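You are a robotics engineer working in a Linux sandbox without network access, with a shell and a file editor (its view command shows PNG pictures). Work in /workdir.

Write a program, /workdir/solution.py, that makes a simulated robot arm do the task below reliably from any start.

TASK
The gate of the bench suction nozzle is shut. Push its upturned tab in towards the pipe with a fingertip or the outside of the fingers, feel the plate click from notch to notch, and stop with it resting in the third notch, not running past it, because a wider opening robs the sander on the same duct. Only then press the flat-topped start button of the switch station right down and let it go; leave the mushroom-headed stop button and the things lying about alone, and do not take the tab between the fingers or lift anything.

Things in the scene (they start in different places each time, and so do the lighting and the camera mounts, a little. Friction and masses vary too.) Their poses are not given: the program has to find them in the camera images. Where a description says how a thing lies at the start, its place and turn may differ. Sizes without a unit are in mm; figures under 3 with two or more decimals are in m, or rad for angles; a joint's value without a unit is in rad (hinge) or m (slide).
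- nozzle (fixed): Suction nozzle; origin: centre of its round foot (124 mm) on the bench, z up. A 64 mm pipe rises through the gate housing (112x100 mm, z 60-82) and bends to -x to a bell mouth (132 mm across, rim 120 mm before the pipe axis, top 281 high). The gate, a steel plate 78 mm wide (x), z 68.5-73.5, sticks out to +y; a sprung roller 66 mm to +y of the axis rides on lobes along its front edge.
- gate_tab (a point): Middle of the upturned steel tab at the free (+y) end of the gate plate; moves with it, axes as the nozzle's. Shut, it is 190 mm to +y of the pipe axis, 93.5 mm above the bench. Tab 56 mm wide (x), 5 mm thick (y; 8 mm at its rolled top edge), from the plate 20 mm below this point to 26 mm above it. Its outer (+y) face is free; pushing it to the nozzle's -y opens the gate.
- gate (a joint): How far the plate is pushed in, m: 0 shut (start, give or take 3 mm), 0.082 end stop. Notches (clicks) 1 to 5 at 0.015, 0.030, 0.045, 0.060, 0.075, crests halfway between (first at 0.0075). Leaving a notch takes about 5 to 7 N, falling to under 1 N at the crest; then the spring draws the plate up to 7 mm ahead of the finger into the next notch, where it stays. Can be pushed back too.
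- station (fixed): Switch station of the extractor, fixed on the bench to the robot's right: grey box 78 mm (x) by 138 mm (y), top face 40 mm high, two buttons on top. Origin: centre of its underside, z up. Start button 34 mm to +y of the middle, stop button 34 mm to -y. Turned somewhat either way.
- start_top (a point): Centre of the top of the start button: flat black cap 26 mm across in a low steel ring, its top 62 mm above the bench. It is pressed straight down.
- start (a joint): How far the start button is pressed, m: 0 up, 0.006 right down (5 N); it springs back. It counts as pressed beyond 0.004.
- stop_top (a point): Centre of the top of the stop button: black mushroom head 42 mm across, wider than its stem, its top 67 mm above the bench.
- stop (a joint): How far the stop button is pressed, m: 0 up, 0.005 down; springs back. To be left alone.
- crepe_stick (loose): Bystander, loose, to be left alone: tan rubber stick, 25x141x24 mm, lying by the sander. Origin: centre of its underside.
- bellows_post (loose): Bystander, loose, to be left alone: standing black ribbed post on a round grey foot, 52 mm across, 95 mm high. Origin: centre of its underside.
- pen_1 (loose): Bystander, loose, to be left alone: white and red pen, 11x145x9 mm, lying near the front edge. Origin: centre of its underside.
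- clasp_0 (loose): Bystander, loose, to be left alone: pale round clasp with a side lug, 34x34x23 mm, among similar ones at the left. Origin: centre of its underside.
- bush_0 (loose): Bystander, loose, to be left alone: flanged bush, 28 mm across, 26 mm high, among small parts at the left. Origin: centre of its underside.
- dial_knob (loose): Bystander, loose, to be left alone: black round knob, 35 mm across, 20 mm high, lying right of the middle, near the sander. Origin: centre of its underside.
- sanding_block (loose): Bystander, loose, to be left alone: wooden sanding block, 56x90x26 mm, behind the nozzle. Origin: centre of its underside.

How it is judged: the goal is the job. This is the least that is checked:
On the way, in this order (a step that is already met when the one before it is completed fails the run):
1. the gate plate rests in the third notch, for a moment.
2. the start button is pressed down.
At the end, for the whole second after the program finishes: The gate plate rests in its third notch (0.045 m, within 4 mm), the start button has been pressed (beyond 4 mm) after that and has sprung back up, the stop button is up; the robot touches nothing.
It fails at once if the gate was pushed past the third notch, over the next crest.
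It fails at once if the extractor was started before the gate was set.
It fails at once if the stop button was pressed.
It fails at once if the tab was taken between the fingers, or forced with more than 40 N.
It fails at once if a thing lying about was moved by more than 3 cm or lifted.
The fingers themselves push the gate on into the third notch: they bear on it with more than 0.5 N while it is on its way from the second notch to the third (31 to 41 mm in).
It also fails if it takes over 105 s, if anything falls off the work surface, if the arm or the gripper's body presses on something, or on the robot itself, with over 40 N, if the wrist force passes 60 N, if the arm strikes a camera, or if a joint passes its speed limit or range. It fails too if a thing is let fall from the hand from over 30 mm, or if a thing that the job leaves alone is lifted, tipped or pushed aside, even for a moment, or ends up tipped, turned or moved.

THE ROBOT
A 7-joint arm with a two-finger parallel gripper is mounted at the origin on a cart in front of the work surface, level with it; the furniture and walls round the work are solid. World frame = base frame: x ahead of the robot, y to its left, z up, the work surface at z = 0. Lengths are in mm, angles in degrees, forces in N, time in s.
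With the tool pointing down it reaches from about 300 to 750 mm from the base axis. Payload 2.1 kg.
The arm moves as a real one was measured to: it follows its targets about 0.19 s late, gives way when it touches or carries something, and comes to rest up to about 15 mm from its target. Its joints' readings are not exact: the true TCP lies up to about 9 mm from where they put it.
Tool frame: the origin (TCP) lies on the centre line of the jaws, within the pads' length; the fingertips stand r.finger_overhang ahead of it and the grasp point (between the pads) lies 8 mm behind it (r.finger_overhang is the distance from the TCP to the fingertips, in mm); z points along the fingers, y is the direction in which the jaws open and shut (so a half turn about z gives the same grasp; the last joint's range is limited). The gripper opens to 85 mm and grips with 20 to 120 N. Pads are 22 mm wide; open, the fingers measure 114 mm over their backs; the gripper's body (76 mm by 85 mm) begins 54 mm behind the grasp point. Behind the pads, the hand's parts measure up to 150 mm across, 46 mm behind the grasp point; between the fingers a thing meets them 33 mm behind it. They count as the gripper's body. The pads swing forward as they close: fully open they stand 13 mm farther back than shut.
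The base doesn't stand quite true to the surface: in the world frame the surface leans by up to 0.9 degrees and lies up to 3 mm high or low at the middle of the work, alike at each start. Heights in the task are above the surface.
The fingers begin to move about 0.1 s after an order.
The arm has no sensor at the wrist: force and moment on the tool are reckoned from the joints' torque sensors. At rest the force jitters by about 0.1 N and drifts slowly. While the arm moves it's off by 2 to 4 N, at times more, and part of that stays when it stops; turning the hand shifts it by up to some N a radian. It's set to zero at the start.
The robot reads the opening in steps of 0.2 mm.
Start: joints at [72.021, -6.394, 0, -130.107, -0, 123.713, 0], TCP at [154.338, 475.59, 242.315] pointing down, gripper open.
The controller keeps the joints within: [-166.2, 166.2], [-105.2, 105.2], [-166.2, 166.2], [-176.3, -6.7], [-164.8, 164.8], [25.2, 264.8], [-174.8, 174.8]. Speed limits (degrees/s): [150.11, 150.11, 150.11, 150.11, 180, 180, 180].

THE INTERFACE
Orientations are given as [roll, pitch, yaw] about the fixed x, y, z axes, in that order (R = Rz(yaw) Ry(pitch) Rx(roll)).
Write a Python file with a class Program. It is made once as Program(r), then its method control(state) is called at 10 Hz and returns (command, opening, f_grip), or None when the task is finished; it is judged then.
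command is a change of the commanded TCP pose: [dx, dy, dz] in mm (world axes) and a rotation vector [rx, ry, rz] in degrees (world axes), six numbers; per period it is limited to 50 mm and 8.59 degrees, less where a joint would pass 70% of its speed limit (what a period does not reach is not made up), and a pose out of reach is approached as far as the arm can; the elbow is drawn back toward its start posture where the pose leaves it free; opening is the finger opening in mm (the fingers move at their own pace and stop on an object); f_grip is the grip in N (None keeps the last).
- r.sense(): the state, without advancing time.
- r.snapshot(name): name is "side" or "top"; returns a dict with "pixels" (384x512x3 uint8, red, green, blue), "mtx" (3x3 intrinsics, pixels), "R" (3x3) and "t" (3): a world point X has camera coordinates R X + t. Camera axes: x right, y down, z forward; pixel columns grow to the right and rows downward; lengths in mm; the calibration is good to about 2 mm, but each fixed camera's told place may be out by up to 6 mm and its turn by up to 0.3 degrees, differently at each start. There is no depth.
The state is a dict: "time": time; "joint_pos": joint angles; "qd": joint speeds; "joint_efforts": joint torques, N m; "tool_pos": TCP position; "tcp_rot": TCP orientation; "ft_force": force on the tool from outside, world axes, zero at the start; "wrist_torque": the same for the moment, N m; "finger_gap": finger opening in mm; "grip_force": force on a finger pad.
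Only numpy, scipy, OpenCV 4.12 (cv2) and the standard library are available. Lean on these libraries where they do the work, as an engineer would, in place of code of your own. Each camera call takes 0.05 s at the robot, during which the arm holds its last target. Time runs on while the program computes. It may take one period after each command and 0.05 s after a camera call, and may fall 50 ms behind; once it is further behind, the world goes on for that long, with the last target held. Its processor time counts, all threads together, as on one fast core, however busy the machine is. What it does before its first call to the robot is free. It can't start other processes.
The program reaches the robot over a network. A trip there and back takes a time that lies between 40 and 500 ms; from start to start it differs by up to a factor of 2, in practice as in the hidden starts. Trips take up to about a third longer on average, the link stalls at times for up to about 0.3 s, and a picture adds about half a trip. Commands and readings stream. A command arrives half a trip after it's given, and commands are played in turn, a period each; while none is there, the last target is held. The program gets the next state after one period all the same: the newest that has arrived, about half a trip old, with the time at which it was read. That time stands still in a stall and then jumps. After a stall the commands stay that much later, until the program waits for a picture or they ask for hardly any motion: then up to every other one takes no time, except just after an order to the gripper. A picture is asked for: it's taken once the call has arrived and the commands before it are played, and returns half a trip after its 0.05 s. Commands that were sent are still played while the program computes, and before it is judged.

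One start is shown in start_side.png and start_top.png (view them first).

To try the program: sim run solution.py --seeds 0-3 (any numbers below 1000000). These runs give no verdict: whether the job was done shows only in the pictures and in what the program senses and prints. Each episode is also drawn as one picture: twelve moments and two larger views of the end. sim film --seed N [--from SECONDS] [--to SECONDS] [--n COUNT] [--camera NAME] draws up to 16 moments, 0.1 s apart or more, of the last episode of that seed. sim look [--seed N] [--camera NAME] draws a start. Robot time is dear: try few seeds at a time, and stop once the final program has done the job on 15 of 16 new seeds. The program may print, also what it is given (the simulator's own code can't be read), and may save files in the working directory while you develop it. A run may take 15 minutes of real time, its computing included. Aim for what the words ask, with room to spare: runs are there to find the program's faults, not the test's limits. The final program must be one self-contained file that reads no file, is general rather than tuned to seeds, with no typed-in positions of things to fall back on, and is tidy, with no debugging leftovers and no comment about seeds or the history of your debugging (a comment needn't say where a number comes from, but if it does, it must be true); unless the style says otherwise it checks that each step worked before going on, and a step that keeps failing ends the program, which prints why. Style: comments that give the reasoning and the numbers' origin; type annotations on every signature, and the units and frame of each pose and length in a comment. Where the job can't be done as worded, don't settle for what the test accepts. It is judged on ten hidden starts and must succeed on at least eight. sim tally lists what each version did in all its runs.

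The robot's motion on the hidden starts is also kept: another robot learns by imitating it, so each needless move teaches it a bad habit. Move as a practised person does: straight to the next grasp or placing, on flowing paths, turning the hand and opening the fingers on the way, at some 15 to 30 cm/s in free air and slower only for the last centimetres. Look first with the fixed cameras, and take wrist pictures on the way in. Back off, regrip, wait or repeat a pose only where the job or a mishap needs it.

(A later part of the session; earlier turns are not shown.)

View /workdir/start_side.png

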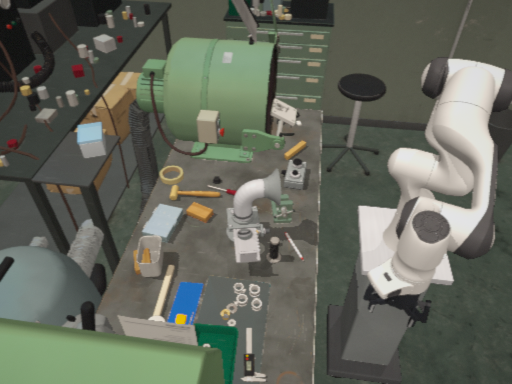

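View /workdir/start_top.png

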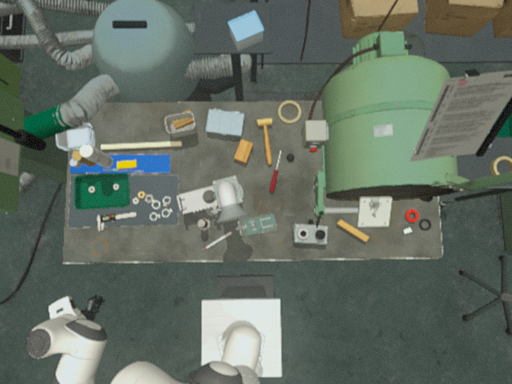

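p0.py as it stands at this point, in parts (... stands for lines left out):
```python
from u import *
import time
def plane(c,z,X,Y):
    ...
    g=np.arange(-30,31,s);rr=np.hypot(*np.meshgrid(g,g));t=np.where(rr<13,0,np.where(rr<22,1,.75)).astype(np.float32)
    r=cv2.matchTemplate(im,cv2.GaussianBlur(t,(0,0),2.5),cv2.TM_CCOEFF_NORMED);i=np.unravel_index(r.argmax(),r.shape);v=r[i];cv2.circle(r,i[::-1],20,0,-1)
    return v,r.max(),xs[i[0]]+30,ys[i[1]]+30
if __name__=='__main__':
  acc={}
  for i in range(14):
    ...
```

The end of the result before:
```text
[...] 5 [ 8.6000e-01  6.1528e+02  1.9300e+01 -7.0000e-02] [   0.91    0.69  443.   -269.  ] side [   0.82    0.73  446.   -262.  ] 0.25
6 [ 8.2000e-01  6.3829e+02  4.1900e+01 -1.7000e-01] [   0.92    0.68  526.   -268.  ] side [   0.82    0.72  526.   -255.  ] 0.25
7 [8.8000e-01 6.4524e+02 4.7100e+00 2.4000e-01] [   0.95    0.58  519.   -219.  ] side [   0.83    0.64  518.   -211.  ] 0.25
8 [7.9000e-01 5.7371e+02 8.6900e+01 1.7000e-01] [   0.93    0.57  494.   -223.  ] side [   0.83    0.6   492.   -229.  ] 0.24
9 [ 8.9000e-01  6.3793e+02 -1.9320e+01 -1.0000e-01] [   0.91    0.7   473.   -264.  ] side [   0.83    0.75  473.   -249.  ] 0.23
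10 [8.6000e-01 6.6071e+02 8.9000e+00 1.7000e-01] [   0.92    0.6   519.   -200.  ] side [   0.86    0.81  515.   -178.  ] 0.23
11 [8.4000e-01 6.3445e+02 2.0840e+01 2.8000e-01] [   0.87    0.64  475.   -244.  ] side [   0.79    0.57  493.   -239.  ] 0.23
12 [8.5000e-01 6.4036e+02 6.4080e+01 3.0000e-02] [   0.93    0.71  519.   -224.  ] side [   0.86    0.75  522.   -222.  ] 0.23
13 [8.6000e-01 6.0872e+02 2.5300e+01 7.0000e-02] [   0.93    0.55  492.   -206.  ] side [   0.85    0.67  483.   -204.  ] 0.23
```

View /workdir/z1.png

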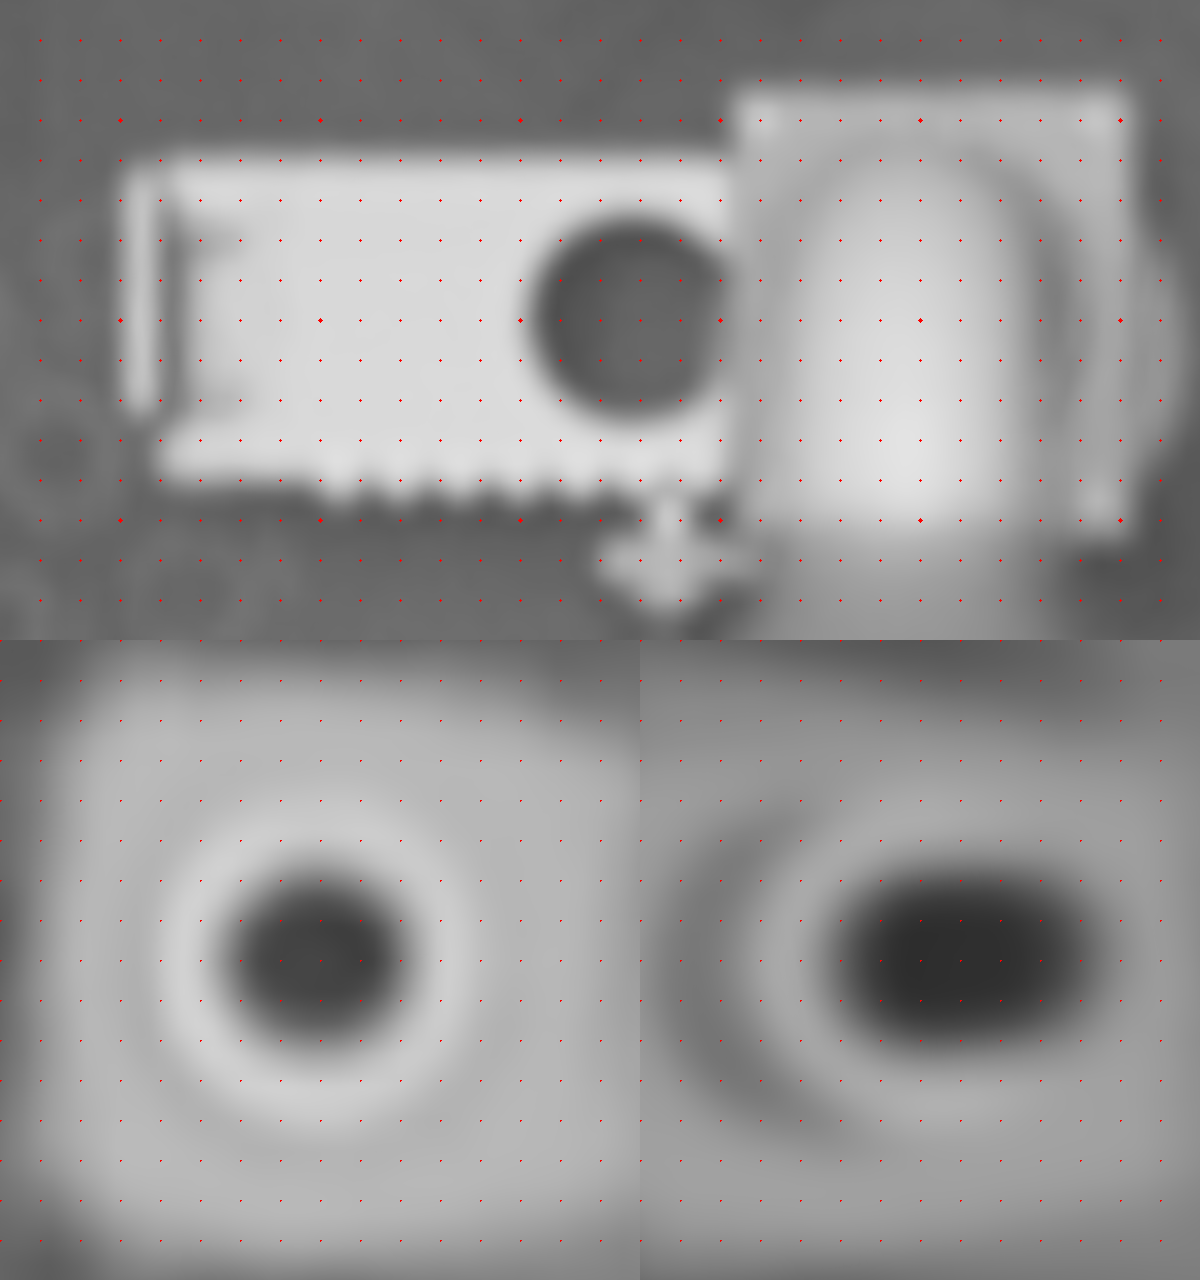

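```bash
cd /workdir; cat > vis.py <<'E'
import cv2, numpy as np
from scipy.ndimage import map_coordinates
from scipy.optimize import minimize
from scipy.spatial.transform import Rotation
from p0 import nozzle, button
from u import proj
def edges(g):
    P=[];N=[]
    def line(a,b,n):
        p=np.linspace(a,b,int(np.linalg.norm(np.subtract(a,b))/3)+2);P.append(p);N.append(np.tile([*n,0],(len(p),1)))
    line((39,58,73.5),(39,185-g,73.5),(1,0))
    line((-39,158-g,72),(-39,187-g,72),(-1,0))
    line((-24,194-g,116),(24,194-g,116),(0,1))
    line((56,-44,82),(56,44,82),(1,0))
    a=np.linspace(-.3,np.pi+.3,30);n=np.c_[np.cos(a),np.sin(a),0*a];P.append([0,75-g,73]+26*n);N.append(-n)
    return np.vstack(P),np.vstack(N)
def refine(c,n):
    im=c['pixels'].min(2).astype(np.float32);P,N=edges(0)
    def cost(v):
        R=Rotation.from_euler('z',v[2]/100).as_matrix();o=[v[0],v[1],0]
        uv=proj(c,np.stack([P-2.5*N,P+2.5*N])@R.T+o);s=map_coordinates(im,[uv[...,1],uv[...,0]],order=1)
        return -(s[0]-s[1]).mean()
    v=np.array([n[1],n[2],n[3]*100]);r=minimize(cost,v,method='Nelder-Mead',options=dict(initial_simplex=np.vstack([v,v+3*np.eye(3)]),xatol=.05,fatol=.05))
    return r.x[0],r.x[1],r.x[2]/100,-r.fun
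E
cat > exp1.py <<'E'
import sys; sys.path.insert(0,'/workdir')
import numpy as np, pickle
from scipy.spatial.transform import Rotation as Ro, Slerp
from scipy.interpolate import BPoly
exec(open('/workdir/u.py').read()); exec(open('/workdir/p0.py').read().split("if __name__")[0].replace('from u import *',''))
exec(open('/workdir/vis.py').read().replace('from p0','#').replace('from u ','#'))
class Program:
    def __init__(s,r): s.r=r;s.g=s.run();s.log=[];s.pics=[];s.ph=''
    def control(s,st):
        s.st=st;o=next(s.g,None);s.log.append((s.ph,st,s.p.copy(),s.R.as_quat()))
        if o is None: pickle.dump((s.log,s.pics,s.info),open('/workdir/data/run.pkl','wb'))
        return o
    def to(s,p,R):
        tcp=lambda p,R:p-R.apply([0,0,11.])
        c=np.r_[tcp(p,R)-tcp(s.p,s.R),(R*s.R.inv()).as_rotvec(degrees=True)];s.p=np.array(p,float);s.R=R;return c,0.,40.
    def tip(s): return s.st['tool_pos']+Ro.from_euler('xyz',s.st['tcp_rot'],degrees=True).apply([0,0,11.])
    def move(s,pts,R,v=200):
        b=BPoly(np.array([s.p,*pts])[:,None,:],[0,1]);u=np.linspace(0,1,200);L=np.r_[0,np.cumsum(np.linalg.norm(np.diff(b(u),axis=0),axis=1))]
        n=int(L[-1]/v*10)+5;sl=Slerp([0,1],Ro.concatenate([s.R,R]))
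        for k in range(1,n+1):
            w=k/n;w=w*w*(3-2*w);yield s.to(b(np.interp(w*L[-1],L,u)),sl(min(1,w)))
    def hold(s,n):
        for _ in range(n): yield s.to(s.p,s.R)
    def pic(s): s.pics.append(({n:s.r.snapshot(n) for n in('top','side')},s.r.sense()))
    def run(s):
        s.R=Ro.from_euler('xyz',s.st['tcp_rot'],degrees=True);s.p=s.tip();s.pic();c=s.pics[0][0]['top']
        x,y,yaw,_=refine(c,nozzle(c));b=button(c);b=np.array([b[2],b[3],62.]);N=Ro.from_euler('z',yaw);W=lambda *p:N.apply(p)+[x,y,0]
        s.info=(x,y,yaw,b);R=Ro.from_euler('xyz',[np.pi,0,yaw])
        s.ph='go';yield from s.move([W(-60,290,200),W(0,235,100)],R)
        s.ph='hold';yield from s.hold(10);s.pic();e=W(0,235,100)-s.tip();print(e)
        s.ph='push';d=N.apply([0,-1,0])
        for i in range(100):
            yield s.to(s.p+d*1.2+(e*[1,0,1]/8 if i<8 else 0),R)
            if (s.tip()-W(0,192.5+12,100))@d>36:break
        s.ph='hold2';yield from s.hold(10);s.pic()
        s.ph='go2';lean=np.array([-.5,.866,0]);R2=Ro.from_rotvec(np.cross([0,0,1],lean)*np.radians(33))*Ro.from_euler('xyz',[180,0,-60],degrees=True)
        yield from s.move([W(0,290,200),W(-330,200,260),W(-330,-60,260),b+lean*110+[0,0,130],b+[0,0,28]],R2)
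        s.ph='hold3';yield from s.hold(10);s.pic();e=b+[0,0,28]-s.tip()-lean*8;print(e)
        s.ph='press';f0=s.st['ft_force'][2]
        for i in range(70):
            yield s.to(s.p+[0,0,-1.2]+(e*[1,1,0]/8 if i<8 else 0),R2)
            if s.st['ft_force'][2]-f0>13:break
        s.ph='hold4';yield from s.hold(8);s.pic()
        s.ph='up';yield from s.move([s.p+[0,0,30],s.p+[0,0,60]+lean*30],R2,100);yield from s.hold(5)
E
cat > show.py <<'E'
import pickle,numpy as np,sys
from scipy.spatial.transform import Rotation as Ro
np.set_printoptions(precision=1,suppress=True,linewidth=200,floatmode='fixed')
log,pics,(x,y,yaw,b)=pickle.load(open('data/run.pkl','rb'));N=Ro.from_euler('z',yaw)
print(x,y,yaw,b)
for ph,st,p,q in log:
    R=Ro.from_euler('xyz',st['tcp_rot'],degrees=True);tip=st['tool_pos']+R.apply([0,0,11.]);f=st['ft_force']
    if ph in('go','hold','push','hold2'): p=N.inv().apply(p-[x,y,0]);tip=N.inv().apply(tip-[x,y,0]);f=N.inv().apply(f)
    else: p=p-b;tip=tip-b
    print(ph,'%.2f'%st['time'],p,tip,f,(R*Ro.from_quat(q).inv()).as_rotvec(degrees=True),'%.1f %.1f'%(st['finger_gap'],st['grip_force']),np.round(st['wrist_torque'],2).tolist() if ph in('push','press') else '')
E
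sim run exp1.py --seeds 3; python3 show.py
```

```text
seed 3: ran (28.53 s, 0.31 s of it while the program computed)
  peaks (forces smoothed over 0.04 s; joint_speed as a share of its limit): {'wrist_N': 17.07, 'joint_speed': 0.38}
  printed:
    [6.30783243 1.54068001 1.68785586]
    [  7.84979436 -11.31350357   1.67190647]
seed 3 drawn, picture: /workdir/pics/film_15_3.png
1 run
623.8242250472931 -3.893595869383573 0.1258353188837337 [ 450.0 -277.0   62.0]
go 0.00 [-404.4  533.4  230.1] [-405.7  534.3  230.2] [0.0 0.0 0.0] [-0.0  0.0  0.2] 85.5 0.0 
go 0.82 [-400.6  530.7  229.7] [-405.7  534.3  230.2] [-0.1 -0.1  0.0] [-0.0  0.0  0.8] 85.5 0.0 
go 0.92 [-394.4  526.3  229.2] [-405.7  534.3  230.2] [-0.1 -0.0 -0.0] [-0.0  0.0  1.7] 85.5 0.0 
go 1.00 [-386.0  520.4  228.4] [-405.7  534.3  230.2] [-0.0 -0.0 -0.2] [-0.0  0.0  3.0] 78.9 0.0 
go 1.12 [-375.7  513.0  227.4] [-405.2  534.0  230.1] [-0.0  0.2 -0.4] [-0.0  0.0  4.4] 62.7 0.0 
go 1.20 [-363.5  504.4  226.1] [-403.1  532.6  229.8] [-2.0 -0.3 -1.3] [-0.0  0.1  6.0] 50.3 0.0 
go 1.31 [-349.7  494.6  224.6] [-397.3  528.9  228.9] [-0.4  0.5 -1.2] [-0.1  0.1  7.3] 33.5 0.0 
go 1.42 [-334.4  483.8  222.9] [-388.7  523.2  227.7] [-0.7  0.2 -1.9] [-0.2  0.3  8.4] 16.1 0.0 
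go 1.51 [-317.9  472.0  220.8] [-379.8  517.1  226.4] [-1.4 -1.0 -0.8] [-0.4  0.4  9.6] 2.1 0.0 
go 1.59 [-300.2  459.4  218.4] [-370.8  510.8  225.3] [-1.5  0.0 -0.8] [-0.4  0.6 11.0] 0.0 0.0 
go 1.69 [-281.7  446.2  215.7] [-359.5  502.6  223.9] [-1.2  0.5 -0.9] [-0.5  0.7 12.2] 0.0 0.0 
go 1.80 [-262.4  432.3  212.7] [-345.3  492.3  222.5] [-0.9 -0.9 -1.4] [-0.5  0.9 12.9] 0.0 0.0 
go 1.92 [-242.5  418.1  209.3] [-327.5  479.1  220.9] [-0.9 -0.7 -1.7] [-0.4  1.0 13.2] 0.0 0.0 
go 2.02 [-222.3  403.5  205.4] [-310.6  466.2  219.6] [-0.8  0.3 -1.3] [-0.2  1.1 13.7] 0.0 0.0 
go 2.10 [-201.9  388.8  201.2] [-295.9  454.6  218.6] [-1.7 -0.8 -1.7] [-0.1  1.0 14.5] 0.0 0.0 
go 2.19 [-181.5  374.0  196.5] [-279.3  441.5  216.7] [-0.5  0.3 -2.2] [ 0.1  1.0 15.1] 0.0 0.0 
go 2.32 [-161.3  359.2  191.3] [-256.6  422.4  212.2] [-0.6 -1.2 -1.4] [ 0.2  0.9 14.5] 0.0 0.0 
go 2.41 [-141.4  344.7  185.7] [-239.8  407.8  208.1] [ 0.1 -0.6 -1.2] [ 0.3  0.9 14.9] 0.0 0.0 
go 2.51 [-122.2  330.5  179.5] [-220.6  392.2  203.8] [-1.1 -0.9 -1.2] [ 0.2  0.7 14.9] 0.0 0.0 
go 2.61 [-103.8  316.8  172.8] [-200.6  376.6  199.7] [-0.3 -0.5 -0.8] [ 0.1  0.5 14.8] 0.0 0.0 
go 2.72 [-86.3 303.7 165.7] [-178.6  359.5  194.8] [ 0.2 -0.6 -1.1] [-0.2  0.3 14.3] 0.0 0.0 
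go 2.82 [-70.0 291.4 158.0] [-159.0  344.3  189.8] [ 0.1 -1.2 -1.6] [-0.4  0.2 14.0] 0.0 0.0 
go 2.92 [-55.1 280.0 150.0] [-140.1  330.0  184.2] [-1.0 -0.1 -1.6] [-0.4  0.1 13.5] 0.0 0.0 
go 3.00 [-41.8 269.6 141.7] [-124.9  318.5  179.0] [-0.9 -1.3 -1.7] [-0.5  0.2 13.3] 0.0 0.0 
go 3.11 [-30.2 260.4 133.3] [-105.9  304.2  171.6] [ 0.5 -1.2 -1.7] [-0.5  0.2 12.3] 0.0 0.0 
go 3.20 [-20.6 252.6 125.0] [-90.7 292.8 164.9] [ 0.4 -1.0 -0.4] [-0.5  0.2 11.6] 0.0 0.0 
go 3.28 [-12.8 246.2 117.1] [-77.7 283.0 158.4] [ 0.4 -0.6 -0.5] [-0.5  0.3 11.0] 0.0 0.0 
go 3.40 [ -7.0 241.3 110.3] [-61.1 270.2 148.9] [-1.2 -2.1 -0.6] [-0.5  0.3  9.4] 0.0 0.0 
go 3.52 [ -3.1 237.8 104.8] [-46.3 258.5 138.9] [-0.2 -0.9 -0.9] [-0.6  0.3  7.7] 0.0 0.0 
go 3.61 [ -0.8 235.7 101.2] [-36.3 250.1 131.0] [-0.4 -0.7 -1.3] [-0.7  0.3  6.5] 0.0 0.0 
go 3.72 [ -0.0 235.0 100.0] [-26.3 241.6 122.0] [-0.7 -1.0 -1.1] [-0.9  0.3  4.8] 0.0 0.0 
hold 3.81 [ -0.0 235.0 100.0] [-19.7 236.3 114.8] [-0.2 -0.7 -0.8] [-1.0  0.4  3.5] 0.0 0.0 
hold 3.91 [ -0.0 235.0 100.0] [-14.2 232.3 108.0] [ 0.1 -0.7 -0.9] [-1.1  0.4  2.4] 0.0 0.0 
hold 4.02 [ -0.0 235.0 100.0] [-10.3 229.8 102.4] [ 0.7 -1.0 -1.4] [-1.1  0.4  1.5] 0.0 0.0 
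hold 4.10 [ -0.0 235.0 100.0] [ -8.5 229.3  99.7] [-1.2 -1.5  0.1] [-1.1  0.5  1.1] 0.0 0.0 
hold 4.20 [ -0.0 235.0 100.0] [ -7.5 229.8  98.4] [-0.5 -1.3 -0.5] [-0.9  0.5  0.9] 0.0 0.0 
hold 4.29 [ -0.0 235.0 100.0] [ -7.0 231.0  98.6] [-0.8 -1.5 -0.6] [-0.7  0.6  0.7] 0.0 0.0 
hold 4.40 [ -0.0 235.0 100.0] [ -6.6 232.3  98.9] [-1.7 -2.2 -0.5] [-0.5  0.6  0.6] 0.0 0.0 
hold 4.50 [ -0.0 235.0 100.0] [ -6.4 233.2  98.9] [-1.6 -2.2 -0.1] [-0.3  0.6  0.5] 0.0 0.0 
hold 4.60 [ -0.0 235.0 100.0] [ -6.4 233.8  98.7] [-1.1 -2.3 -0.1] [-0.1  0.7  0.4] 0.0 0.0 
hold 4.71 [ -0.0 235.0 100.0] [ -6.5 234.2  98.5] [-1.3 -1.5 -0.6] [0.0 0.8 0.4] 0.0 0.0 
push 4.81 [  0.8 233.7 100.2] [ -6.5 234.3  98.3] [-1.3 -1.2 -0.4] [0.1 0.8 0.3] 0.0 0.0 [-0.05, 0.06, -0.06]
push 5.44 [  1.6 232.4 100.4] [ -6.1 234.3  97.9] [-0.9 -1.1 -0.9] [0.1 0.8 0.3] 0.0 0.0 [-0.03, 0.03, -0.05]
push 5.56 [  2.3 231.1 100.6] [ -6.1 234.4  97.9] [-0.7 -1.1 -1.0] [0.1 0.8 0.3] 0.0 0.0 [-0.04, 0.02, -0.05]
push 5.65 [  3.1 229.8 100.8] [ -6.0 234.3  98.0] [-0.5 -1.0 -1.1] [0.1 0.8 0.3] 0.0 0.0 [-0.03, 0.03, -0.04]
push 5.74 [  3.9 228.5 101.1] [ -5.6 233.8  98.1] [-0.2 -1.0 -0.6] [0.1 0.8 0.3] 0.0 0.0 [-0.04, -0.01, -0.04]
push 5.86 [  4.7 227.2 101.3] [ -4.8 232.4  98.4] [-0.2 -1.5 -1.3] [0.1 0.7 0.3] 0.0 0.0 [-0.06, 0.01, -0.06]
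push 5.95 [  5.5 225.9 101.5] [ -4.0 231.0  98.7] [-0.1 -1.2 -2.0] [0.1 0.7 0.3] 0.0 0.0 [-0.05, 0.04, -0.05]
push 6.05 [  6.3 224.6 101.7] [ -3.1 229.6  99.0] [-0.3 -0.0 -1.2] [0.1 0.7 0.2] 0.0 0.0 [0.04, 0.04, 0.0]
push 6.15 [  6.3 223.4 101.7] [ -2.3 228.2  99.4] [-0.2  0.1 -0.9] [0.1 0.6 0.2] 0.0 0.0 [0.04, 0.01, 0.0]
push 6.24 [  6.3 222.2 101.7] [ -1.5 227.0  99.7] [-0.5 -0.6 -0.2] [0.2 0.6 0.2] 0.0 0.0 [0.01, -0.01, -0.03]
push 6.36 [  6.3 221.0 101.7] [ -0.6 225.6 100.1] [-0.0 -0.6 -1.1] [0.2 0.5 0.2] 0.0 0.0 [0.0, 0.01, -0.02]
push 6.45 [  6.3 219.8 101.7] [  0.1 224.5 100.4] [-0.4 -0.7 -0.5] [0.2 0.5 0.1] 0.0 0.0 [-0.02, 0.01, -0.03]
push 6.53 [  6.3 218.6 101.7] [  0.5 223.5 100.5] [-0.4 -0.2 -0.0] [0.2 0.5 0.1] 0.0 0.0 [0.02, -0.02, -0.01]
push 6.62 [  6.3 217.4 101.7] [  0.6 222.6 100.4] [ 0.1 -0.1  0.2] [0.2 0.5 0.1] 0.0 0.0 [0.02, -0.05, 0.0]
push 6.75 [  6.3 216.2 101.7] [  0.9 221.1 100.2] [-0.2 -0.2  0.0] [0.2 0.5 0.1] 0.0 0.0 [0.02, -0.03, -0.01]
push 6.86 [  6.3 215.0 101.7] [  1.1 219.9 100.1] [-1.0 -0.3 -0.9] [0.2 0.5 0.1] 0.0 0.0 [0.0, 0.05, -0.02]
push 6.96 [  6.3 213.8 101.7] [  1.3 218.8 100.0] [-1.1 -0.4 -1.1] [0.1 0.5 0.1] 0.0 0.0 [-0.0, 0.08, -0.03]
push 7.06 [  6.3 212.6 101.7] [  1.5 217.7 100.0] [-0.8 -1.3 -0.6] [0.1 0.5 0.0] 0.0 0.0 [-0.05, 0.04, -0.05]
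push 7.15 [  6.3 211.4 101.7] [  1.7 216.7  99.9] [-0.6 -1.4 -1.1] [0.1 0.5 0.0] 0.0 0.0 [-0.05, 0.04, -0.06]
push 7.24 [  6.3 210.2 101.7] [  1.8 215.7  99.8] [ 0.2 -1.5 -1.2] [ 0.1  0.5 -0.0] 0.0 0.0 [-0.05, -0.02, -0.05]
push 7.32 [  6.3 209.0 101.7] [  2.0 214.9  99.8] [-0.7 -1.2 -1.4] [ 0.1  0.5 -0.0] 0.0 0.0 [-0.04, 0.05, -0.05]
push 7.44 [  6.3 207.8 101.7] [  2.2 213.5  99.7] [-1.3 -1.1 -1.7] [ 0.1  0.6 -0.1] 0.0 0.0 [-0.05, 0.1, -0.06]
push 7.56 [  6.3 206.6 101.7] [  2.5 212.1  99.6] [-0.3 -1.4 -1.6] [ 0.1  0.6 -0.1] 0.0 0.0 [-0.05, 0.03, -0.06]
push 7.63 [  6.3 205.4 101.7] [  2.7 211.2  99.6] [-0.3 -1.4 -1.4] [ 0.1  0.6 -0.2] 0.0 0.0 [-0.06, 0.03, -0.06]
push 7.76 [  6.3 204.2 101.7] [  2.9 209.8  99.5] [-0.2 -0.8 -1.2] [ 0.1  0.6 -0.2] 0.0 0.0 [-0.02, 0.02, -0.03]
push 7.84 [  6.3 203.0 101.7] [  3.1 208.9  99.4] [-0.1 -0.9 -1.4] [ 0.1  0.6 -0.3] 0.0 0.0 [-0.02, 0.01, -0.03]
push 7.94 [  6.3 201.8 101.7] [  3.3 207.7  99.4] [ 0.2 -1.1 -1.1] [ 0.1  0.6 -0.3] 0.0 0.0 [-0.02, -0.01, -0.04]
push 8.04 [  6.3 200.6 101.7] [  3.5 206.6  99.3] [-0.1 -0.8 -0.9] [ 0.0  0.6 -0.3] 0.0 0.0 [-0.02, -0.01, -0.03]
push 8.15 [  6.3 199.4 101.7] [  3.7 205.4  99.3] [-0.8  0.3 -1.4] [ 0.0  0.6 -0.4] -0.0 1.0 [0.41, 0.21, -0.06]
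push 8.26 [  6.3 198.2 101.7] [  3.7 205.5  99.2] [-0.7 -0.3 -1.2] [ 0.1  0.6 -0.4] -0.0 0.6 [0.23, 0.13, -0.05]
push 8.33 [  6.3 197.0 101.7] [  3.6 205.5  99.2] [-0.6 -0.3 -0.7] [ 0.1  0.6 -0.4] -0.0 0.6 [0.25, 0.14, -0.06]
push 8.46 [  6.3 195.8 101.7] [  3.6 205.4  99.1] [-0.9  0.3  0.1] [ 0.2  0.7 -0.4] -0.0 0.9 [0.38, 0.19, -0.06]
push 8.56 [  6.3 194.6 101.7] [  3.6 205.4  99.1] [-0.8  0.9  0.1] [ 0.3  0.7 -0.5] -0.0 1.1 [0.49, 0.23, -0.06]
push 8.66 [  6.3 193.4 101.7] [  3.7 205.4  99.1] [-1.0  1.5  0.3] [ 0.3  0.7 -0.5] -0.0 1.3 [0.58, 0.3, -0.06]
push 8.76 [  6.3 192.2 101.7] [  3.7 205.3  99.1] [-1.2  2.2  0.3] [ 0.4  0.7 -0.5] -0.0 1.5 [0.73, 0.35, -0.05]
push 8.85 [  6.3 191.0 101.7] [  3.7 205.3  99.1] [-1.2  2.5  0.3] [ 0.4  0.7 -0.5] -0.0 1.7 [0.81, 0.38, -0.04]
push 8.96 [  6.3 189.8 101.7] [  3.7 205.3  99.2] [-1.3  3.1  0.2] [ 0.5  0.7 -0.6] -0.0 1.9 [0.93, 0.42, -0.04]
push 9.06 [  6.3 188.6 101.7] [  3.7 205.2  99.2] [-1.4  3.7  0.2] [ 0.6  0.8 -0.6] -0.0 2.1 [1.05, 0.45, -0.03]
push 9.15 [  6.3 187.4 101.7] [  3.7 205.2  99.2] [-1.6  3.9  0.4] [ 0.6  0.8 -0.6] -0.0 2.3 [1.13, 0.49, -0.05]
push 9.25 [  6.3 186.2 101.7] [  3.7 205.2  99.2] [-1.8  4.3  0.5] [ 0.6  0.8 -0.6] -0.0 2.5 [1.24, 0.54, -0.06]
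push 9.36 [  6.3 185.0 101.7] [  3.7 205.1  99.2] [-2.1  4.9  0.3] [ 0.7  0.8 -0.7] -0.0 2.8 [1.36, 0.6, -0.05]
push 9.46 [  6.3 183.8 101.7] [  3.8 205.1  99.2] [-2.2  5.3  0.3] [ 0.8  0.8 -0.7] -0.0 3.0 [1.46, 0.65, -0.06]
push 9.54 [  6.3 182.6 101.7] [  3.8 205.1  99.2] [-2.1  5.6  0.5] [ 0.8  0.8 -0.7] -0.0 3.1 [1.56, 0.65, -0.06]
push 9.63 [  6.3 181.4 101.7] [  3.8 205.0  99.2] [-2.2  5.9  0.5] [ 0.8  0.9 -0.7] -0.0 3.2 [1.62, 0.7, -0.06]
push 9.74 [  6.3 180.2 101.7] [  3.9 204.5  99.2] [-3.3  5.1  1.2] [ 0.9  0.9 -0.7] -0.0 3.0 [1.41, 0.96, -0.07]
push 9.85 [  6.3 179.0 101.7] [  4.0 202.8  99.2] [-4.1  4.0  0.8] [ 0.8  0.9 -0.8] -0.0 2.2 [1.01, 1.1, -0.06]
push 9.95 [  6.3 177.8 101.7] [  4.5 198.5  98.9] [-1.0  1.2  0.5] [ 0.6  0.8 -0.8] -0.0 0.6 [0.33, 0.29, -0.03]
push 10.06 [  6.3 176.6 101.7] [  5.7 190.3  98.7] [-1.0  2.5 -1.5] [ 0.3  0.8 -0.9] -0.0 2.7 [0.96, 0.43, -0.03]
push 10.16 [  6.3 175.4 101.7] [  5.9 188.0  98.6] [-3.2  2.6  1.2] [ 0.3  0.8 -0.9] -0.0 2.1 [0.89, 0.97, -0.06]
push 10.26 [  6.3 174.2 101.7] [  5.8 188.8  98.6] [-1.8  2.1  0.1] [ 0.4  0.8 -0.9] -0.0 2.1 [0.95, 0.56, -0.1]
push 10.36 [  6.3 173.0 101.7] [  5.7 190.2  98.6] [-1.2  2.5 -0.7] [ 0.4  0.8 -0.8] -0.0 2.1 [1.05, 0.35, -0.1]
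push 10.46 [  6.3 171.8 101.7] [  5.7 190.1  98.6] [-2.4  4.0 -0.5] [ 0.4  0.8 -0.7] -0.0 2.8 [1.35, 0.56, -0.09]
push 10.56 [  6.3 170.6 101.7] [  5.8 190.0  98.6] [-2.3  4.2 -0.4] [ 0.4  0.8 -0.7] -0.0 2.8 [1.36, 0.59, -0.09]
push 10.66 [  6.3 169.4 101.7] [  5.8 190.0  98.6] [-2.3  4.5 -0.3] [ 0.4  0.8 -0.7] -0.0 3.0 [1.42, 0.64, -0.09]
push 10.75 [  6.3 168.2 101.7] [  5.8 190.0  98.6] [-2.4  4.7 -0.3] [ 0.5  0.8 -0.6] -0.0 3.2 [1.51, 0.7, -0.1]
push 10.85 [  6.3 167.0 101.7] [  5.8 189.9  98.6] [-2.9  5.1  0.2] [ 0.5  0.8 -0.6] -0.0 3.2 [1.53, 0.8, -0.1]
push 10.95 [  6.3 165.8 101.7] [  5.8 189.2  98.6] [-3.6  4.9  0.5] [ 0.5  0.8 -0.6] -0.0 2.9 [1.35, 1.0, -0.09]
push 11.06 [  6.3 164.6 101.7] [  5.8 186.9  98.6] [-3.3  2.8  1.4] [ 0.5  0.8 -0.7] -0.0 1.9 [0.83, 0.86, -0.08]
push 11.08 [  6.3 163.4 101.7] [  5.8 186.1  98.6] [-2.1  2.4  0.2] [ 0.5  0.8 -0.7] -0.0 1.5 [0.68, 0.7, -0.06]
push 11.25 [  6.3 162.2 101.7] [  6.8 175.7  98.1] [-0.7 -0.7 -2.1] [ 0.3  0.8 -0.9] -0.0 0.0 [-0.02, 0.07, -0.02]
push 11.33 [  6.3 161.0 101.7] [  6.9 173.2  98.0] [-2.4  2.5 -0.3] [ 0.3  0.9 -0.9] -0.0 2.0 [0.87, 0.77, -0.08]
push 11.44 [  6.3 159.8 101.7] [  6.8 174.1  98.0] [-1.3  3.6 -1.7] [ 0.3  0.9 -0.8] -0.0 2.3 [1.14, 0.4, -0.05]
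push 11.53 [  6.3 158.6 101.7] [  6.8 175.4  98.1] [-0.9  1.1 -1.9] [ 0.4  0.9 -0.7] -0.0 0.6 [0.37, 0.18, -0.06]
push 11.66 [  6.3 157.4 101.7] [  6.8 175.1  98.0] [-1.4  3.4 -1.3] [ 0.4  0.9 -0.7] -0.0 2.3 [1.13, 0.42, -0.07]
push 11.74 [  6.3 156.2 101.7] [  6.8 175.1  98.0] [-1.6  3.8 -1.4] [ 0.4  0.9 -0.7] -0.0 2.5 [1.21, 0.48, -0.08]
push 11.85 [  6.3 155.0 101.7] [  6.8 175.0  98.0] [-1.9  4.4 -1.3] [ 0.4  0.9 -0.6] -0.0 2.8 [1.39, 0.57, -0.08]
push 11.96 [  6.3 153.8 101.7] [  6.8 174.9  98.0] [-1.8  5.1 -1.3] [ 0.4  0.9 -0.6] -0.0 3.1 [1.53, 0.62, -0.09]
push 12.04 [  6.3 152.6 101.7] [  6.8 174.9  98.0] [-2.2  5.4 -1.0] [ 0.4  0.9 -0.6] -0.0 3.2 [1.6, 0.69, -0.09]
push 12.16 [  6.3 151.4 101.7] [  6.8 174.3  98.0] [-2.0  5.1 -1.1] [ 0.4  0.9 -0.6] -0.0 2.9 [1.46, 0.71, -0.07]
push 12.22 [  6.3 150.2 101.7] [  6.8 173.3  98.0] [-2.6  4.0 -0.3] [ 0.4  0.9 -0.6] -0.0 2.4 [1.19, 0.7, -0.07]
push 12.36 [  6.3 149.0 101.7] [  6.8 168.7  98.0] [-1.9  0.6 -0.2] [ 0.4  0.9 -0.7] -0.0 0.7 [0.31, 0.37, -0.06]
hold2 12.46 [  6.3 149.0 101.7] [  7.4 162.1  97.6] [-0.4 -0.8 -2.0] [ 0.3  0.9 -0.8] 0.0 0.0 
hold2 12.54 [  6.3 149.0 101.7] [  7.6 158.5  97.5] [-2.3  3.4 -0.1] [ 0.3  0.9 -0.9] -0.0 2.1 
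hold2 12.66 [  6.3 149.0 101.7] [  7.5 159.1  97.5] [-1.0  3.5 -1.7] [ 0.3  0.9 -0.8] -0.0 2.3 
hold2 12.76 [  6.3 149.0 101.7] [  7.5 160.3  97.5] [-1.0  0.6 -1.2] [ 0.3  0.9 -0.7] -0.0 1.2 
hold2 12.85 [  6.3 149.0 101.7] [  7.5 160.2  97.5] [-1.6  2.5 -0.6] [ 0.3  0.9 -0.7] -0.0 1.8 
hold2 12.94 [  6.3 149.0 101.7] [  7.5 160.2  97.5] [-1.5  2.7 -0.7] [ 0.3  0.9 -0.7] -0.0 2.0 
hold2 13.06 [  6.3 149.0 101.7] [  7.5 160.2  97.5] [-1.6  2.7 -0.9] [ 0.3  0.9 -0.7] -0.0 1.9 
hold2 13.13 [  6.3 149.0 101.7] [  7.5 160.2  97.5] [-1.6  2.6 -0.8] [ 0.3  0.9 -0.7] -0.0 1.9 
hold2 13.25 [  6.3 149.0 101.7] [  7.5 160.2  97.5] [-1.6  2.6 -0.8] [ 0.3  0.9 -0.7] -0.0 1.9 
hold2 13.36 [  6.3 149.0 101.7] [  7.5 160.2  97.5] [-1.6  2.7 -1.0] [ 0.3  0.9 -0.7] -0.0 1.9 
go2 13.44 [161.1 422.7  40.4] [161.2 433.0  35.5] [-1.9  2.5 -1.0] [ 0.4  0.9 -0.6] -0.0 1.9 
go2 14.08 [160.5 425.7  42.5] [161.2 433.0  35.5] [-1.9  2.6 -0.9] [ 0.4  1.1 -0.3] -0.0 1.9 
go2 14.21 [159.3 430.3  46.0] [161.2 433.0  35.5] [-1.9  2.6 -0.9] [0.6 1.3 0.2] -0.0 1.9 
go2 14.31 [157.1 436.4  50.9] [161.2 433.0  35.5] [-1.8  2.3 -1.1] [0.7 1.7 1.0] -0.0 1.7 
go2 14.41 [153.4 443.6  57.1] [161.2 433.1  35.6] [-1.4  1.0 -2.2] [1.0 2.1 1.9] -0.0 1.2 
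go2 14.51 [147.7 451.2  64.6] [161.1 433.3  35.7] [-1.2  0.4 -2.9] [1.2 2.6 2.9] -0.0 0.7 
go2 14.61 [139.6 458.6  73.3] [161.4 433.5  37.0] [-1.2 -1.1 -2.5] [1.4 3.0 4.0] -0.0 0.0 
go2 14.68 [128.8 464.7  82.7] [161.8 434.4  39.7] [-0.4 -1.5 -2.7] [1.6 3.4 5.0] 0.0 0.0 
go2 14.78 [115.4 468.9  92.6] [161.2 438.4  45.3] [ 0.2 -3.3 -2.5] [1.8 3.7 5.8] 0.0 0.0 
go2 14.89 [ 99.7 470.5 102.5] [157.8 446.6  53.1] [ 0.1 -2.0 -2.0] [2.0 3.8 6.4] 0.0 0.0 
go2 14.93 [ 82.3 469.3 112.3] [155.7 450.4  56.5] [ 0.5 -2.2 -1.9] [2.3 4.4 7.8] 0.0 0.0 
go2 14.93 [ 63.7 465.1 121.5] [155.7 450.4  56.5] [ 0.5 -2.2 -1.9] [2.8 5.3 9.6] 0.0 0.0 
go2 15.19 [ 44.5 458.0 130.2] [132.3 471.9  80.0] [ 0.1 -1.1 -0.8] [2.3 4.8 8.6] 0.0 0.0 
go2 15.28 [ 25.1 448.0 138.3] [124.6 475.1  86.5] [-0.8 -0.6 -1.1] [ 2.7  5.5 10.1] 0.0 0.0 
go2 15.39 [  6.0 435.3 145.5] [117.3 474.6  91.7] [ 1.2 -2.2 -1.3] [ 3.0  6.3 11.4] 0.0 0.0 
go2 15.48 [-12.4 420.0 151.9] [109.7 472.7  95.2] [ 1.7 -1.6 -2.2] [ 3.2  7.0 12.3] 0.0 0.0 
go2 15.57 [-29.8 402.2 157.3] [ 98.4 471.5 100.7] [ 2.1 -2.4 -2.5] [ 3.2  7.7 13.1] 0.0 0.0 
go2 15.71 [-45.6 382.3 161.7] [ 76.6 468.7 112.9] [ 1.8 -0.9 -1.7] [ 3.0  7.8 13.0] 0.0 0.0 
go2 15.81 [-59.7 360.3 165.0] [ 58.1 463.0 123.4] [ 0.7 -1.2 -0.2] [ 3.0  8.0 13.4] 0.0 0.0 
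go2 15.91 [-71.6 336.8 167.1] [ 39.1 453.3 133.3] [ 1.1 -1.0 -1.1] [ 3.1  8.0 13.7] 0.0 0.0 
go2 16.01 [-81.1 311.9 167.8] [ 19.8 441.4 141.8] [ 0.4 -1.4 -2.2] [ 3.3  8.1 14.0] 0.0 0.0 
go2 16.10 [-88.0 286.2 167.1] [  2.4 428.9 148.1] [-0.1 -1.2  0.4] [ 3.5  8.2 14.4] 0.0 0.0 
go2 16.19 [-92.2 260.1 165.0] [-13.7 413.7 153.2] [ 0.4 -1.3 -0.6] [ 3.7  8.2 14.8] 0.0 0.0 
go2 16.30 [-93.7 234.2 161.5] [-30.9 392.3 157.9] [ 0.1 -1.1 -0.7] [ 3.9  8.0 14.7] 0.0 0.0 
go2 16.41 [-92.7 208.8 156.6] [-46.6 367.9 161.4] [-1.3 -1.7 -0.8] [ 4.0  7.8 14.6] 0.0 0.0 
go2 16.50 [-89.4 184.4 150.3] [-58.3 345.8 163.5] [-0.5 -0.4 -0.5] [ 3.9  7.8 14.7] 0.0 0.0 
go2 16.58 [-84.2 161.3 142.9] [-67.4 324.7 164.7] [-1.1  0.6 -1.4] [ 4.0  7.9 14.9] 0.0 0.0 
go2 16.70 [-77.6 139.7 134.4] [-78.7 293.1 164.8] [ 0.5 -2.1 -0.6] [ 3.7  7.8 14.2] 0.0 0.0 
go2 16.80 [-69.9 119.9 125.0] [-86.9 265.0 163.6] [-0.5 -1.8 -1.7] [ 3.4  8.0 13.7] 0.0 0.0 
go2 16.91 [-61.5 101.8 115.1] [-91.2 235.9 161.2] [-1.6 -0.6  0.5] [ 3.2  7.7 13.0] 0.0 0.0 
go2 17.01 [-53.0  85.4 104.7] [-91.8 210.5 157.5] [-0.4 -1.2 -0.6] [ 3.1  7.2 12.7] 0.0 0.0 
go2 17.08 [-44.5  70.7  94.2] [-91.0 192.3 154.1] [-0.1 -1.9  0.4] [ 3.1  6.9 12.8] 0.0 0.0 
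go2 17.21 [-36.4  57.5  83.8] [-87.2 163.8 147.6] [-0.8 -1.6 -0.6] [ 2.6  5.8 11.7] 0.0 0.0 
go2 17.28 [-28.9  45.8  73.7] [-83.9 148.2 142.4] [-0.2 -2.2 -0.1] [ 2.5  5.5 11.7] 0.0 0.0 
go2 17.41 [-22.2  35.4  64.2] [-78.2 124.5 130.7] [-1.4 -0.9 -0.9] [ 2.1  4.8 10.5] 0.0 0.0 
go2 17.51 [-16.3  26.3  55.4] [-72.4 106.0 121.1] [-0.1 -2.3 -1.5] [2.0 4.4 9.6] 0.0 0.0 
go2 17.61 [-11.3  18.6  47.5] [-65.2  88.7 111.6] [-0.9 -1.8 -0.4] [1.6 4.2 8.7] 0.0 0.0 
go2 17.68 [-7.2 12.1 40.8] [-59.4  77.0 104.1] [-0.7 -0.8 -0.2] [1.3 4.2 8.2] 0.0 0.0 
go2 17.80 [-4.1  6.9 35.4] [-50.3  61.1  91.6] [-0.6 -1.7  0.6] [0.8 3.9 6.9] 0.0 0.0 
go2 17.91 [-1.8  3.1 31.3] [-42.3  48.4  79.5] [-0.7 -1.9 -0.1] [0.5 3.7 5.7] 0.0 0.0 
go2 17.97 [-0.5  0.8 28.8] [-38.3  42.2  73.1] [-1.1 -2.3 -0.1] [0.4 3.6 5.2] 0.0 0.0 
go2 18.09 [ 0.0  0.0 28.0] [-30.1  30.2  60.4] [-0.7 -0.7  0.1] [0.1 3.0 3.7] 0.0 0.0 
hold3 18.20 [ 0.0  0.0 28.0] [-23.5  21.9  50.7] [-0.2 -2.6 -0.7] [-0.0  2.5  2.5] 0.0 0.0 
hold3 18.31 [ 0.0  0.0 28.0] [-17.6  15.6  42.4] [-0.3 -1.7 -0.9] [-0.0  1.9  1.6] 0.0 0.0 
hold3 18.40 [ 0.0  0.0 28.0] [-13.2  11.6  36.5] [-0.7 -2.7 -1.3] [-0.0  1.5  1.0] 0.0 0.0 
hold3 18.51 [ 0.0  0.0 28.0] [-9.2  8.2 31.2] [-0.1 -3.1 -0.4] [0.0 1.2 0.5] 0.0 0.0 
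hold3 18.59 [ 0.0  0.0 28.0] [-7.0  6.5 28.4] [-0.9 -1.6 -0.5] [0.1 1.0 0.3] 0.0 0.0 
hold3 18.71 [ 0.0  0.0 28.0] [-5.1  5.2 26.3] [-1.2 -0.6 -0.9] [0.1 0.9 0.1] 0.0 0.0 
hold3 18.79 [ 0.0  0.0 28.0] [-4.4  4.7 26.0] [-0.9 -0.9 -0.8] [0.1 0.8 0.0] 0.0 0.0 
hold3 18.87 [ 0.0  0.0 28.0] [-4.1  4.5 26.1] [-1.2 -0.7 -0.5] [0.1 0.8 0.0] 0.0 0.0 
hold3 19.00 [ 0.0  0.0 28.0] [-3.9  4.4 26.3] [-1.0 -1.1 -0.8] [ 0.1  0.8 -0.0] 0.0 0.0 
hold3 19.10 [ 0.0  0.0 28.0] [-3.8  4.4 26.3] [-1.0 -1.1 -0.8] [ 0.1  0.8 -0.0] 0.0 0.0 
press 19.20 [ 1.0 -1.4 26.8] [-3.8  4.4 26.3] [-1.0 -1.1 -0.8] [ 0.1  0.8 -0.0] 0.0 0.0 [0.69, 0.32, -0.1]
press 19.88 [ 2.0 -2.8 25.6] [-3.8  4.4 26.3] [-0.9 -1.1 -0.6] [ 0.1  0.7 -0.0] 0.0 0.0 [0.68, 0.31, -0.09]
press 19.98 [ 2.9 -4.2 24.4] [-3.8  4.4 26.3] [-1.0 -1.1 -0.5] [ 0.1  0.7 -0.0] 0.0 0.0 [0.69, 0.32, -0.1]
press 20.07 [ 3.9 -5.7 23.2] [-3.8  4.3 26.4] [-1.2 -1.0 -0.9] [ 0.1  0.7 -0.0] 0.0 0.0 [0.7, 0.33, -0.11]
press 20.18 [ 4.9 -7.1 22.0] [-3.2  4.0 26.5] [-1.3 -1.9 -0.2] [0.0 0.7 0.0] 0.0 0.0 [0.64, 0.31, -0.13]
press 20.27 [ 5.9 -8.5 20.8] [-2.5  3.2 26.3] [-1.9 -1.9 -0.7] [-0.0  0.6  0.0] 0.0 0.0 [0.68, 0.34, -0.18]
press 20.37 [ 6.9 -9.9 19.6] [-1.7  2.1 25.5] [-2.2 -0.6 -0.6] [-0.1  0.6  0.0] 0.0 0.0 [0.71, 0.36, -0.16]
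press 20.46 [  7.8 -11.3  18.4] [-0.9  0.8 24.4] [-1.3 -1.0 -1.7] [-0.1  0.7  0.0] 0.0 0.0 [0.76, 0.36, -0.11]
press 20.58 [  7.8 -11.3  17.2] [ 0.2 -1.2 22.8] [-0.6 -1.3 -0.8] [-0.1  0.7 -0.0] 0.0 0.0 [0.7, 0.31, -0.08]
press 20.68 [  7.8 -11.3  16.0] [ 1.2 -2.7 21.4] [-1.0 -1.7 -0.1] [-0.2  0.7 -0.0] 0.0 0.0 [0.64, 0.3, -0.11]
press 20.78 [  7.8 -11.3  14.8] [ 2.1 -4.2 20.2] [-1.5 -1.8 -0.6] [-0.2  0.7 -0.1] 0.0 0.0 [0.67, 0.34, -0.15]
press 20.88 [  7.8 -11.3  13.6] [ 2.9 -5.5 19.0] [-0.7 -1.3 -0.5] [-0.2  0.8 -0.1] 0.0 0.0 [0.68, 0.3, -0.09]
press 20.96 [  7.8 -11.3  12.4] [ 3.4 -6.2 17.9] [-0.4 -1.3 -0.4] [-0.2  0.8 -0.1] 0.0 0.0 [0.67, 0.29, -0.06]
press 21.08 [  7.8 -11.3  11.2] [ 3.7 -6.5 16.2] [-1.0 -1.8 -0.3] [-0.2  0.8 -0.1] 0.0 0.0 [0.65, 0.31, -0.11]
press 21.18 [  7.8 -11.3  10.0] [ 3.7 -6.5 15.0] [-1.1 -2.0 -0.0] [-0.2  0.8 -0.1] 0.0 0.0 [0.63, 0.29, -0.12]
press 21.28 [  7.8 -11.3   8.8] [ 3.7 -6.5 13.8] [-1.3 -2.2  0.7] [-0.2  0.8 -0.1] 0.0 0.0 [0.58, 0.29, -0.14]
press 21.37 [  7.8 -11.3   7.6] [ 3.7 -6.4 12.8] [-0.5 -2.3  0.2] [-0.2  0.8 -0.1] 0.0 0.0 [0.61, 0.28, -0.09]
press 21.47 [  7.8 -11.3   6.4] [ 3.6 -6.5 11.7] [-0.5 -2.2  0.1] [-0.2  0.8 -0.1] 0.0 0.0 [0.6, 0.28, -0.1]
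press 21.57 [  7.8 -11.3   5.2] [ 3.6 -6.5 10.4] [-0.8 -2.5  0.1] [-0.2  0.8 -0.1] 0.0 0.0 [0.6, 0.29, -0.12]
press 21.68 [  7.8 -11.3   4.0] [ 3.6 -6.5  9.2] [-0.8 -2.1  0.0] [-0.2  0.7 -0.0] 0.0 0.0 [0.62, 0.3, -0.12]
press 21.78 [  7.8 -11.3   2.8] [ 3.5 -6.6  8.0] [-0.4 -1.9  0.7] [-0.2  0.7 -0.1] 0.0 0.0 [0.59, 0.25, -0.08]
press 21.85 [  7.8 -11.3   1.6] [ 3.5 -6.7  7.2] [-0.1 -1.4  0.9] [-0.2  0.7 -0.1] 0.0 0.0 [0.59, 0.25, -0.05]
press 21.98 [  7.8 -11.3   0.4] [ 3.3 -6.9  5.6] [-0.5 -1.6  0.2] [-0.2  0.7 -0.1] 0.0 0.0 [0.64, 0.28, -0.08]
press 22.07 [  7.8 -11.3  -0.8] [ 3.3 -7.0  4.6] [-0.3 -1.6 -0.3] [-0.2  0.7 -0.1] 0.0 0.0 [0.65, 0.29, -0.07]
press 22.18 [  7.8 -11.3  -2.0] [ 3.2 -7.1  3.3] [-0.5 -2.2 -0.2] [-0.2  0.7 -0.1] 0.0 0.0 [0.63, 0.28, -0.1]
press 22.27 [  7.8 -11.3  -3.2] [ 3.2 -7.3  2.3] [-1.2 -0.7  1.6] [-0.2  0.7 -0.1] 0.0 0.8 [0.67, 0.41, -0.12]
press 22.38 [  7.8 -11.3  -4.4] [ 3.1 -7.3  1.9] [-1.2 -0.6  2.4] [-0.2  0.7 -0.0] 0.0 0.9 [0.59, 0.34, -0.11]
press 22.48 [  7.8 -11.3  -5.6] [ 3.1 -7.3  1.7] [-1.6 -0.7  2.4] [-0.2  0.6 -0.0] 0.0 0.9 [0.58, 0.32, -0.13]
press 22.56 [  7.8 -11.3  -6.8] [ 3.1 -7.3  1.3] [-1.5 -0.5  2.6] [-0.3  0.6 -0.0] 0.0 1.0 [0.58, 0.32, -0.11]
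press 22.67 [  7.8 -11.3  -8.0] [ 3.0 -7.3  0.6] [-1.6 -0.8  2.9] [-0.3  0.5  0.0] 0.0 1.2 [0.57, 0.33, -0.13]
press 22.77 [  7.8 -11.3  -9.2] [ 3.0 -7.3 -0.2] [-1.4 -0.3  3.1] [-0.3  0.5  0.0] 0.0 1.5 [0.54, 0.33, -0.12]
press 22.88 [  7.8 -11.3 -10.4] [ 3.0 -7.3 -0.9] [-1.6 -0.0  3.5] [-0.3  0.5  0.0] 0.0 1.7 [0.53, 0.36, -0.13]
press 22.98 [  7.8 -11.3 -11.6] [ 3.0 -7.3 -1.5] [-1.3 -0.1  4.0] [-0.3  0.4  0.1] 0.0 1.8 [0.49, 0.35, -0.12]
press 23.07 [  7.8 -11.3 -12.8] [ 3.0 -7.3 -2.2] [-0.9 -0.0  4.2] [-0.3  0.4  0.1] 0.0 2.0 [0.47, 0.35, -0.11]
press 23.14 [  7.8 -11.3 -14.0] [ 2.9 -7.3 -2.6] [-1.7  0.1  4.3] [-0.3  0.4  0.1] 0.0 2.1 [0.46, 0.39, -0.16]
press 23.27 [  7.8 -11.3 -15.2] [ 2.9 -7.3 -3.5] [-1.5  0.5  4.7] [-0.3  0.3  0.1] 0.0 2.4 [0.43, 0.39, -0.14]
press 23.36 [  7.8 -11.3 -16.4] [ 3.0 -7.3 -3.7] [-3.0  1.1  7.4] [-0.3  0.2  0.1] 0.0 3.6 [0.35, 0.63, -0.3]
press 23.48 [  7.8 -11.3 -17.6] [ 2.9 -7.2 -3.7] [-2.8  1.0  7.1] [-0.3  0.1  0.2] 0.0 3.7 [0.29, 0.53, -0.27]
press 23.57 [  7.8 -11.3 -18.8] [ 2.9 -7.2 -3.7] [-2.9  0.8  7.0] [-0.3  0.1  0.2] 0.0 3.7 [0.26, 0.53, -0.28]
press 23.68 [  7.8 -11.3 -20.0] [ 2.9 -7.2 -3.7] [-3.3  1.2  8.0] [-0.4 -0.0  0.2] 0.0 4.2 [0.2, 0.55, -0.31]
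press 23.77 [  7.8 -11.3 -21.2] [ 2.9 -7.2 -3.8] [-4.0  1.4  8.9] [-0.4 -0.1  0.2] 0.0 4.5 [0.13, 0.58, -0.36]
press 23.88 [  7.8 -11.3 -22.4] [ 2.9 -7.2 -3.8] [-4.6  1.6 10.0] [-0.4 -0.2  0.3] 0.0 4.9 [0.07, 0.62, -0.4]
press 23.98 [  7.8 -11.3 -23.6] [ 2.9 -7.2 -3.8] [-5.1  1.9 10.8] [-0.4 -0.2  0.3] 0.0 5.3 [0.02, 0.65, -0.44]
press 24.08 [  7.8 -11.3 -24.8] [ 2.8 -7.2 -3.9] [-5.1  2.0 11.7] [-0.4 -0.3  0.3] 0.0 5.8 [-0.05, 0.67, -0.46]
hold4 24.18 [  7.8 -11.3 -24.8] [ 2.8 -7.2 -3.9] [-5.9  2.3 12.4] [-0.5 -0.4  0.4] 0.0 6.1 
hold4 24.27 [  7.8 -11.3 -24.8] [ 2.8 -7.2 -3.9] [-6.3  2.6 13.0] [-0.5 -0.5  0.4] 0.0 6.5 
hold4 24.38 [  7.8 -11.3 -24.8] [ 2.8 -7.2 -4.0] [-6.7  3.0 14.0] [-0.5 -0.5  0.4] 0.0 6.9 
hold4 24.48 [  7.8 -11.3 -24.8] [ 2.8 -7.2 -4.0] [-6.8  2.8 14.0] [-0.5 -0.6  0.5] 0.0 7.0 
hold4 24.58 [  7.8 -11.3 -24.8] [ 2.8 -7.1 -4.0] [-6.8  2.8 14.1] [-0.5 -0.7  0.5] 0.0 7.0 
hold4 24.68 [  7.8 -11.3 -24.8] [ 2.8 -7.1 -4.0] [-6.8  2.8 14.1] [-0.5 -0.7  0.5] 0.0 7.0 
hold4 24.78 [  7.8 -11.3 -24.8] [ 2.8 -7.1 -4.0] [-7.1  2.8 14.1] [-0.5 -0.7  0.5] 0.0 7.0 
hold4 24.88 [  7.8 -11.3 -24.8] [ 2.8 -7.1 -4.0] [-7.3  3.0 14.2] [-0.5 -0.7  0.5] 0.0 7.1 
up 24.98 [  7.8 -11.3 -23.2] [ 2.8 -7.1 -4.0] [-7.5  3.2 14.2] [-0.4 -0.7  0.5] 0.0 7.2 
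up 25.59 [  7.7 -11.1 -18.8] [ 2.9 -7.1 -4.0] [-8.1  3.6 14.6] [-0.4 -0.7  0.4] 0.0 7.3 
up 25.66 [  7.2 -10.2 -12.3] [ 2.9 -7.2 -4.0] [-8.0  3.6 14.7] [-0.4 -0.7  0.4] 0.0 7.3 
up 25.77 [ 6.1 -8.3 -4.5] [ 2.9 -7.1 -4.0] [-8.1  3.6 14.6] [-0.4 -0.7  0.4] 0.0 7.3 
up 25.88 [ 4.4 -5.4  3.9] [ 2.9 -7.1 -4.0] [-8.1  3.5 14.6] [-0.4 -0.7  0.4] 0.0 7.2 
up 25.97 [ 2.2 -1.5 12.1] [ 2.9 -7.1 -4.0] [-8.1  3.5 13.6] [-0.4 -0.7  0.4] 0.0 6.9 
up 26.07 [-0.4  2.9 19.6] [ 3.0 -7.2 -3.8] [-8.6  2.9 10.2] [-0.3 -0.7  0.3] 0.0 5.4 
up 26.18 [-2.9  7.3 26.0] [ 3.1 -7.1 -3.4] [-5.0  0.3  4.0] [-0.1 -0.4  0.0] 0.0 2.3 
up 26.27 [-5.1 11.1 30.9] [ 3.2 -7.0 -2.1] [-4.8 -1.3  2.6] [ 0.1 -0.2 -0.2] 0.0 2.0 
up 26.38 [-6.6 13.7 34.1] [ 3.5 -6.7  2.7] [-1.5 -3.7 -0.0] [ 0.2 -0.0 -0.3] 0.0 0.5 
up 26.47 [-7.2 14.7 35.2] [ 4.3 -3.9  7.9] [-0.5 -1.8 -0.9] [ 0.3 -0.0 -0.3] 0.0 0.0 
up 26.58 [-7.2 14.7 35.2] [ 3.8  2.0 14.5] [-0.5 -1.9 -0.8] [ 0.4 -0.1 -0.2] 0.0 0.0 
up 26.68 [-7.2 14.7 35.2] [ 1.8  6.2 20.0] [-0.2 -1.7 -1.7] [ 0.5 -0.1 -0.1] 0.0 0.0 
up 26.77 [-7.2 14.7 35.2] [-0.4  9.1 24.4] [-0.3 -2.7 -1.4] [ 0.4 -0.1 -0.1] 0.0 0.0 
up 26.88 [-7.2 14.7 35.2] [-2.5 11.5 27.9] [ 0.0 -2.8 -0.2] [ 0.4 -0.2 -0.1] 0.0 0.0 
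up 26.99 [-7.2 14.7 35.2] [-3.8 12.8 29.4] [ 0.3 -2.0 -0.8] [ 0.3 -0.2 -0.1] 0.0 0.0 
up 27.07 [-7.2 14.7 35.2] [-4.3 13.3 29.5] [ 0.1 -2.4 -0.9] [ 0.3 -0.2 -0.1] 0.0 0.0
```

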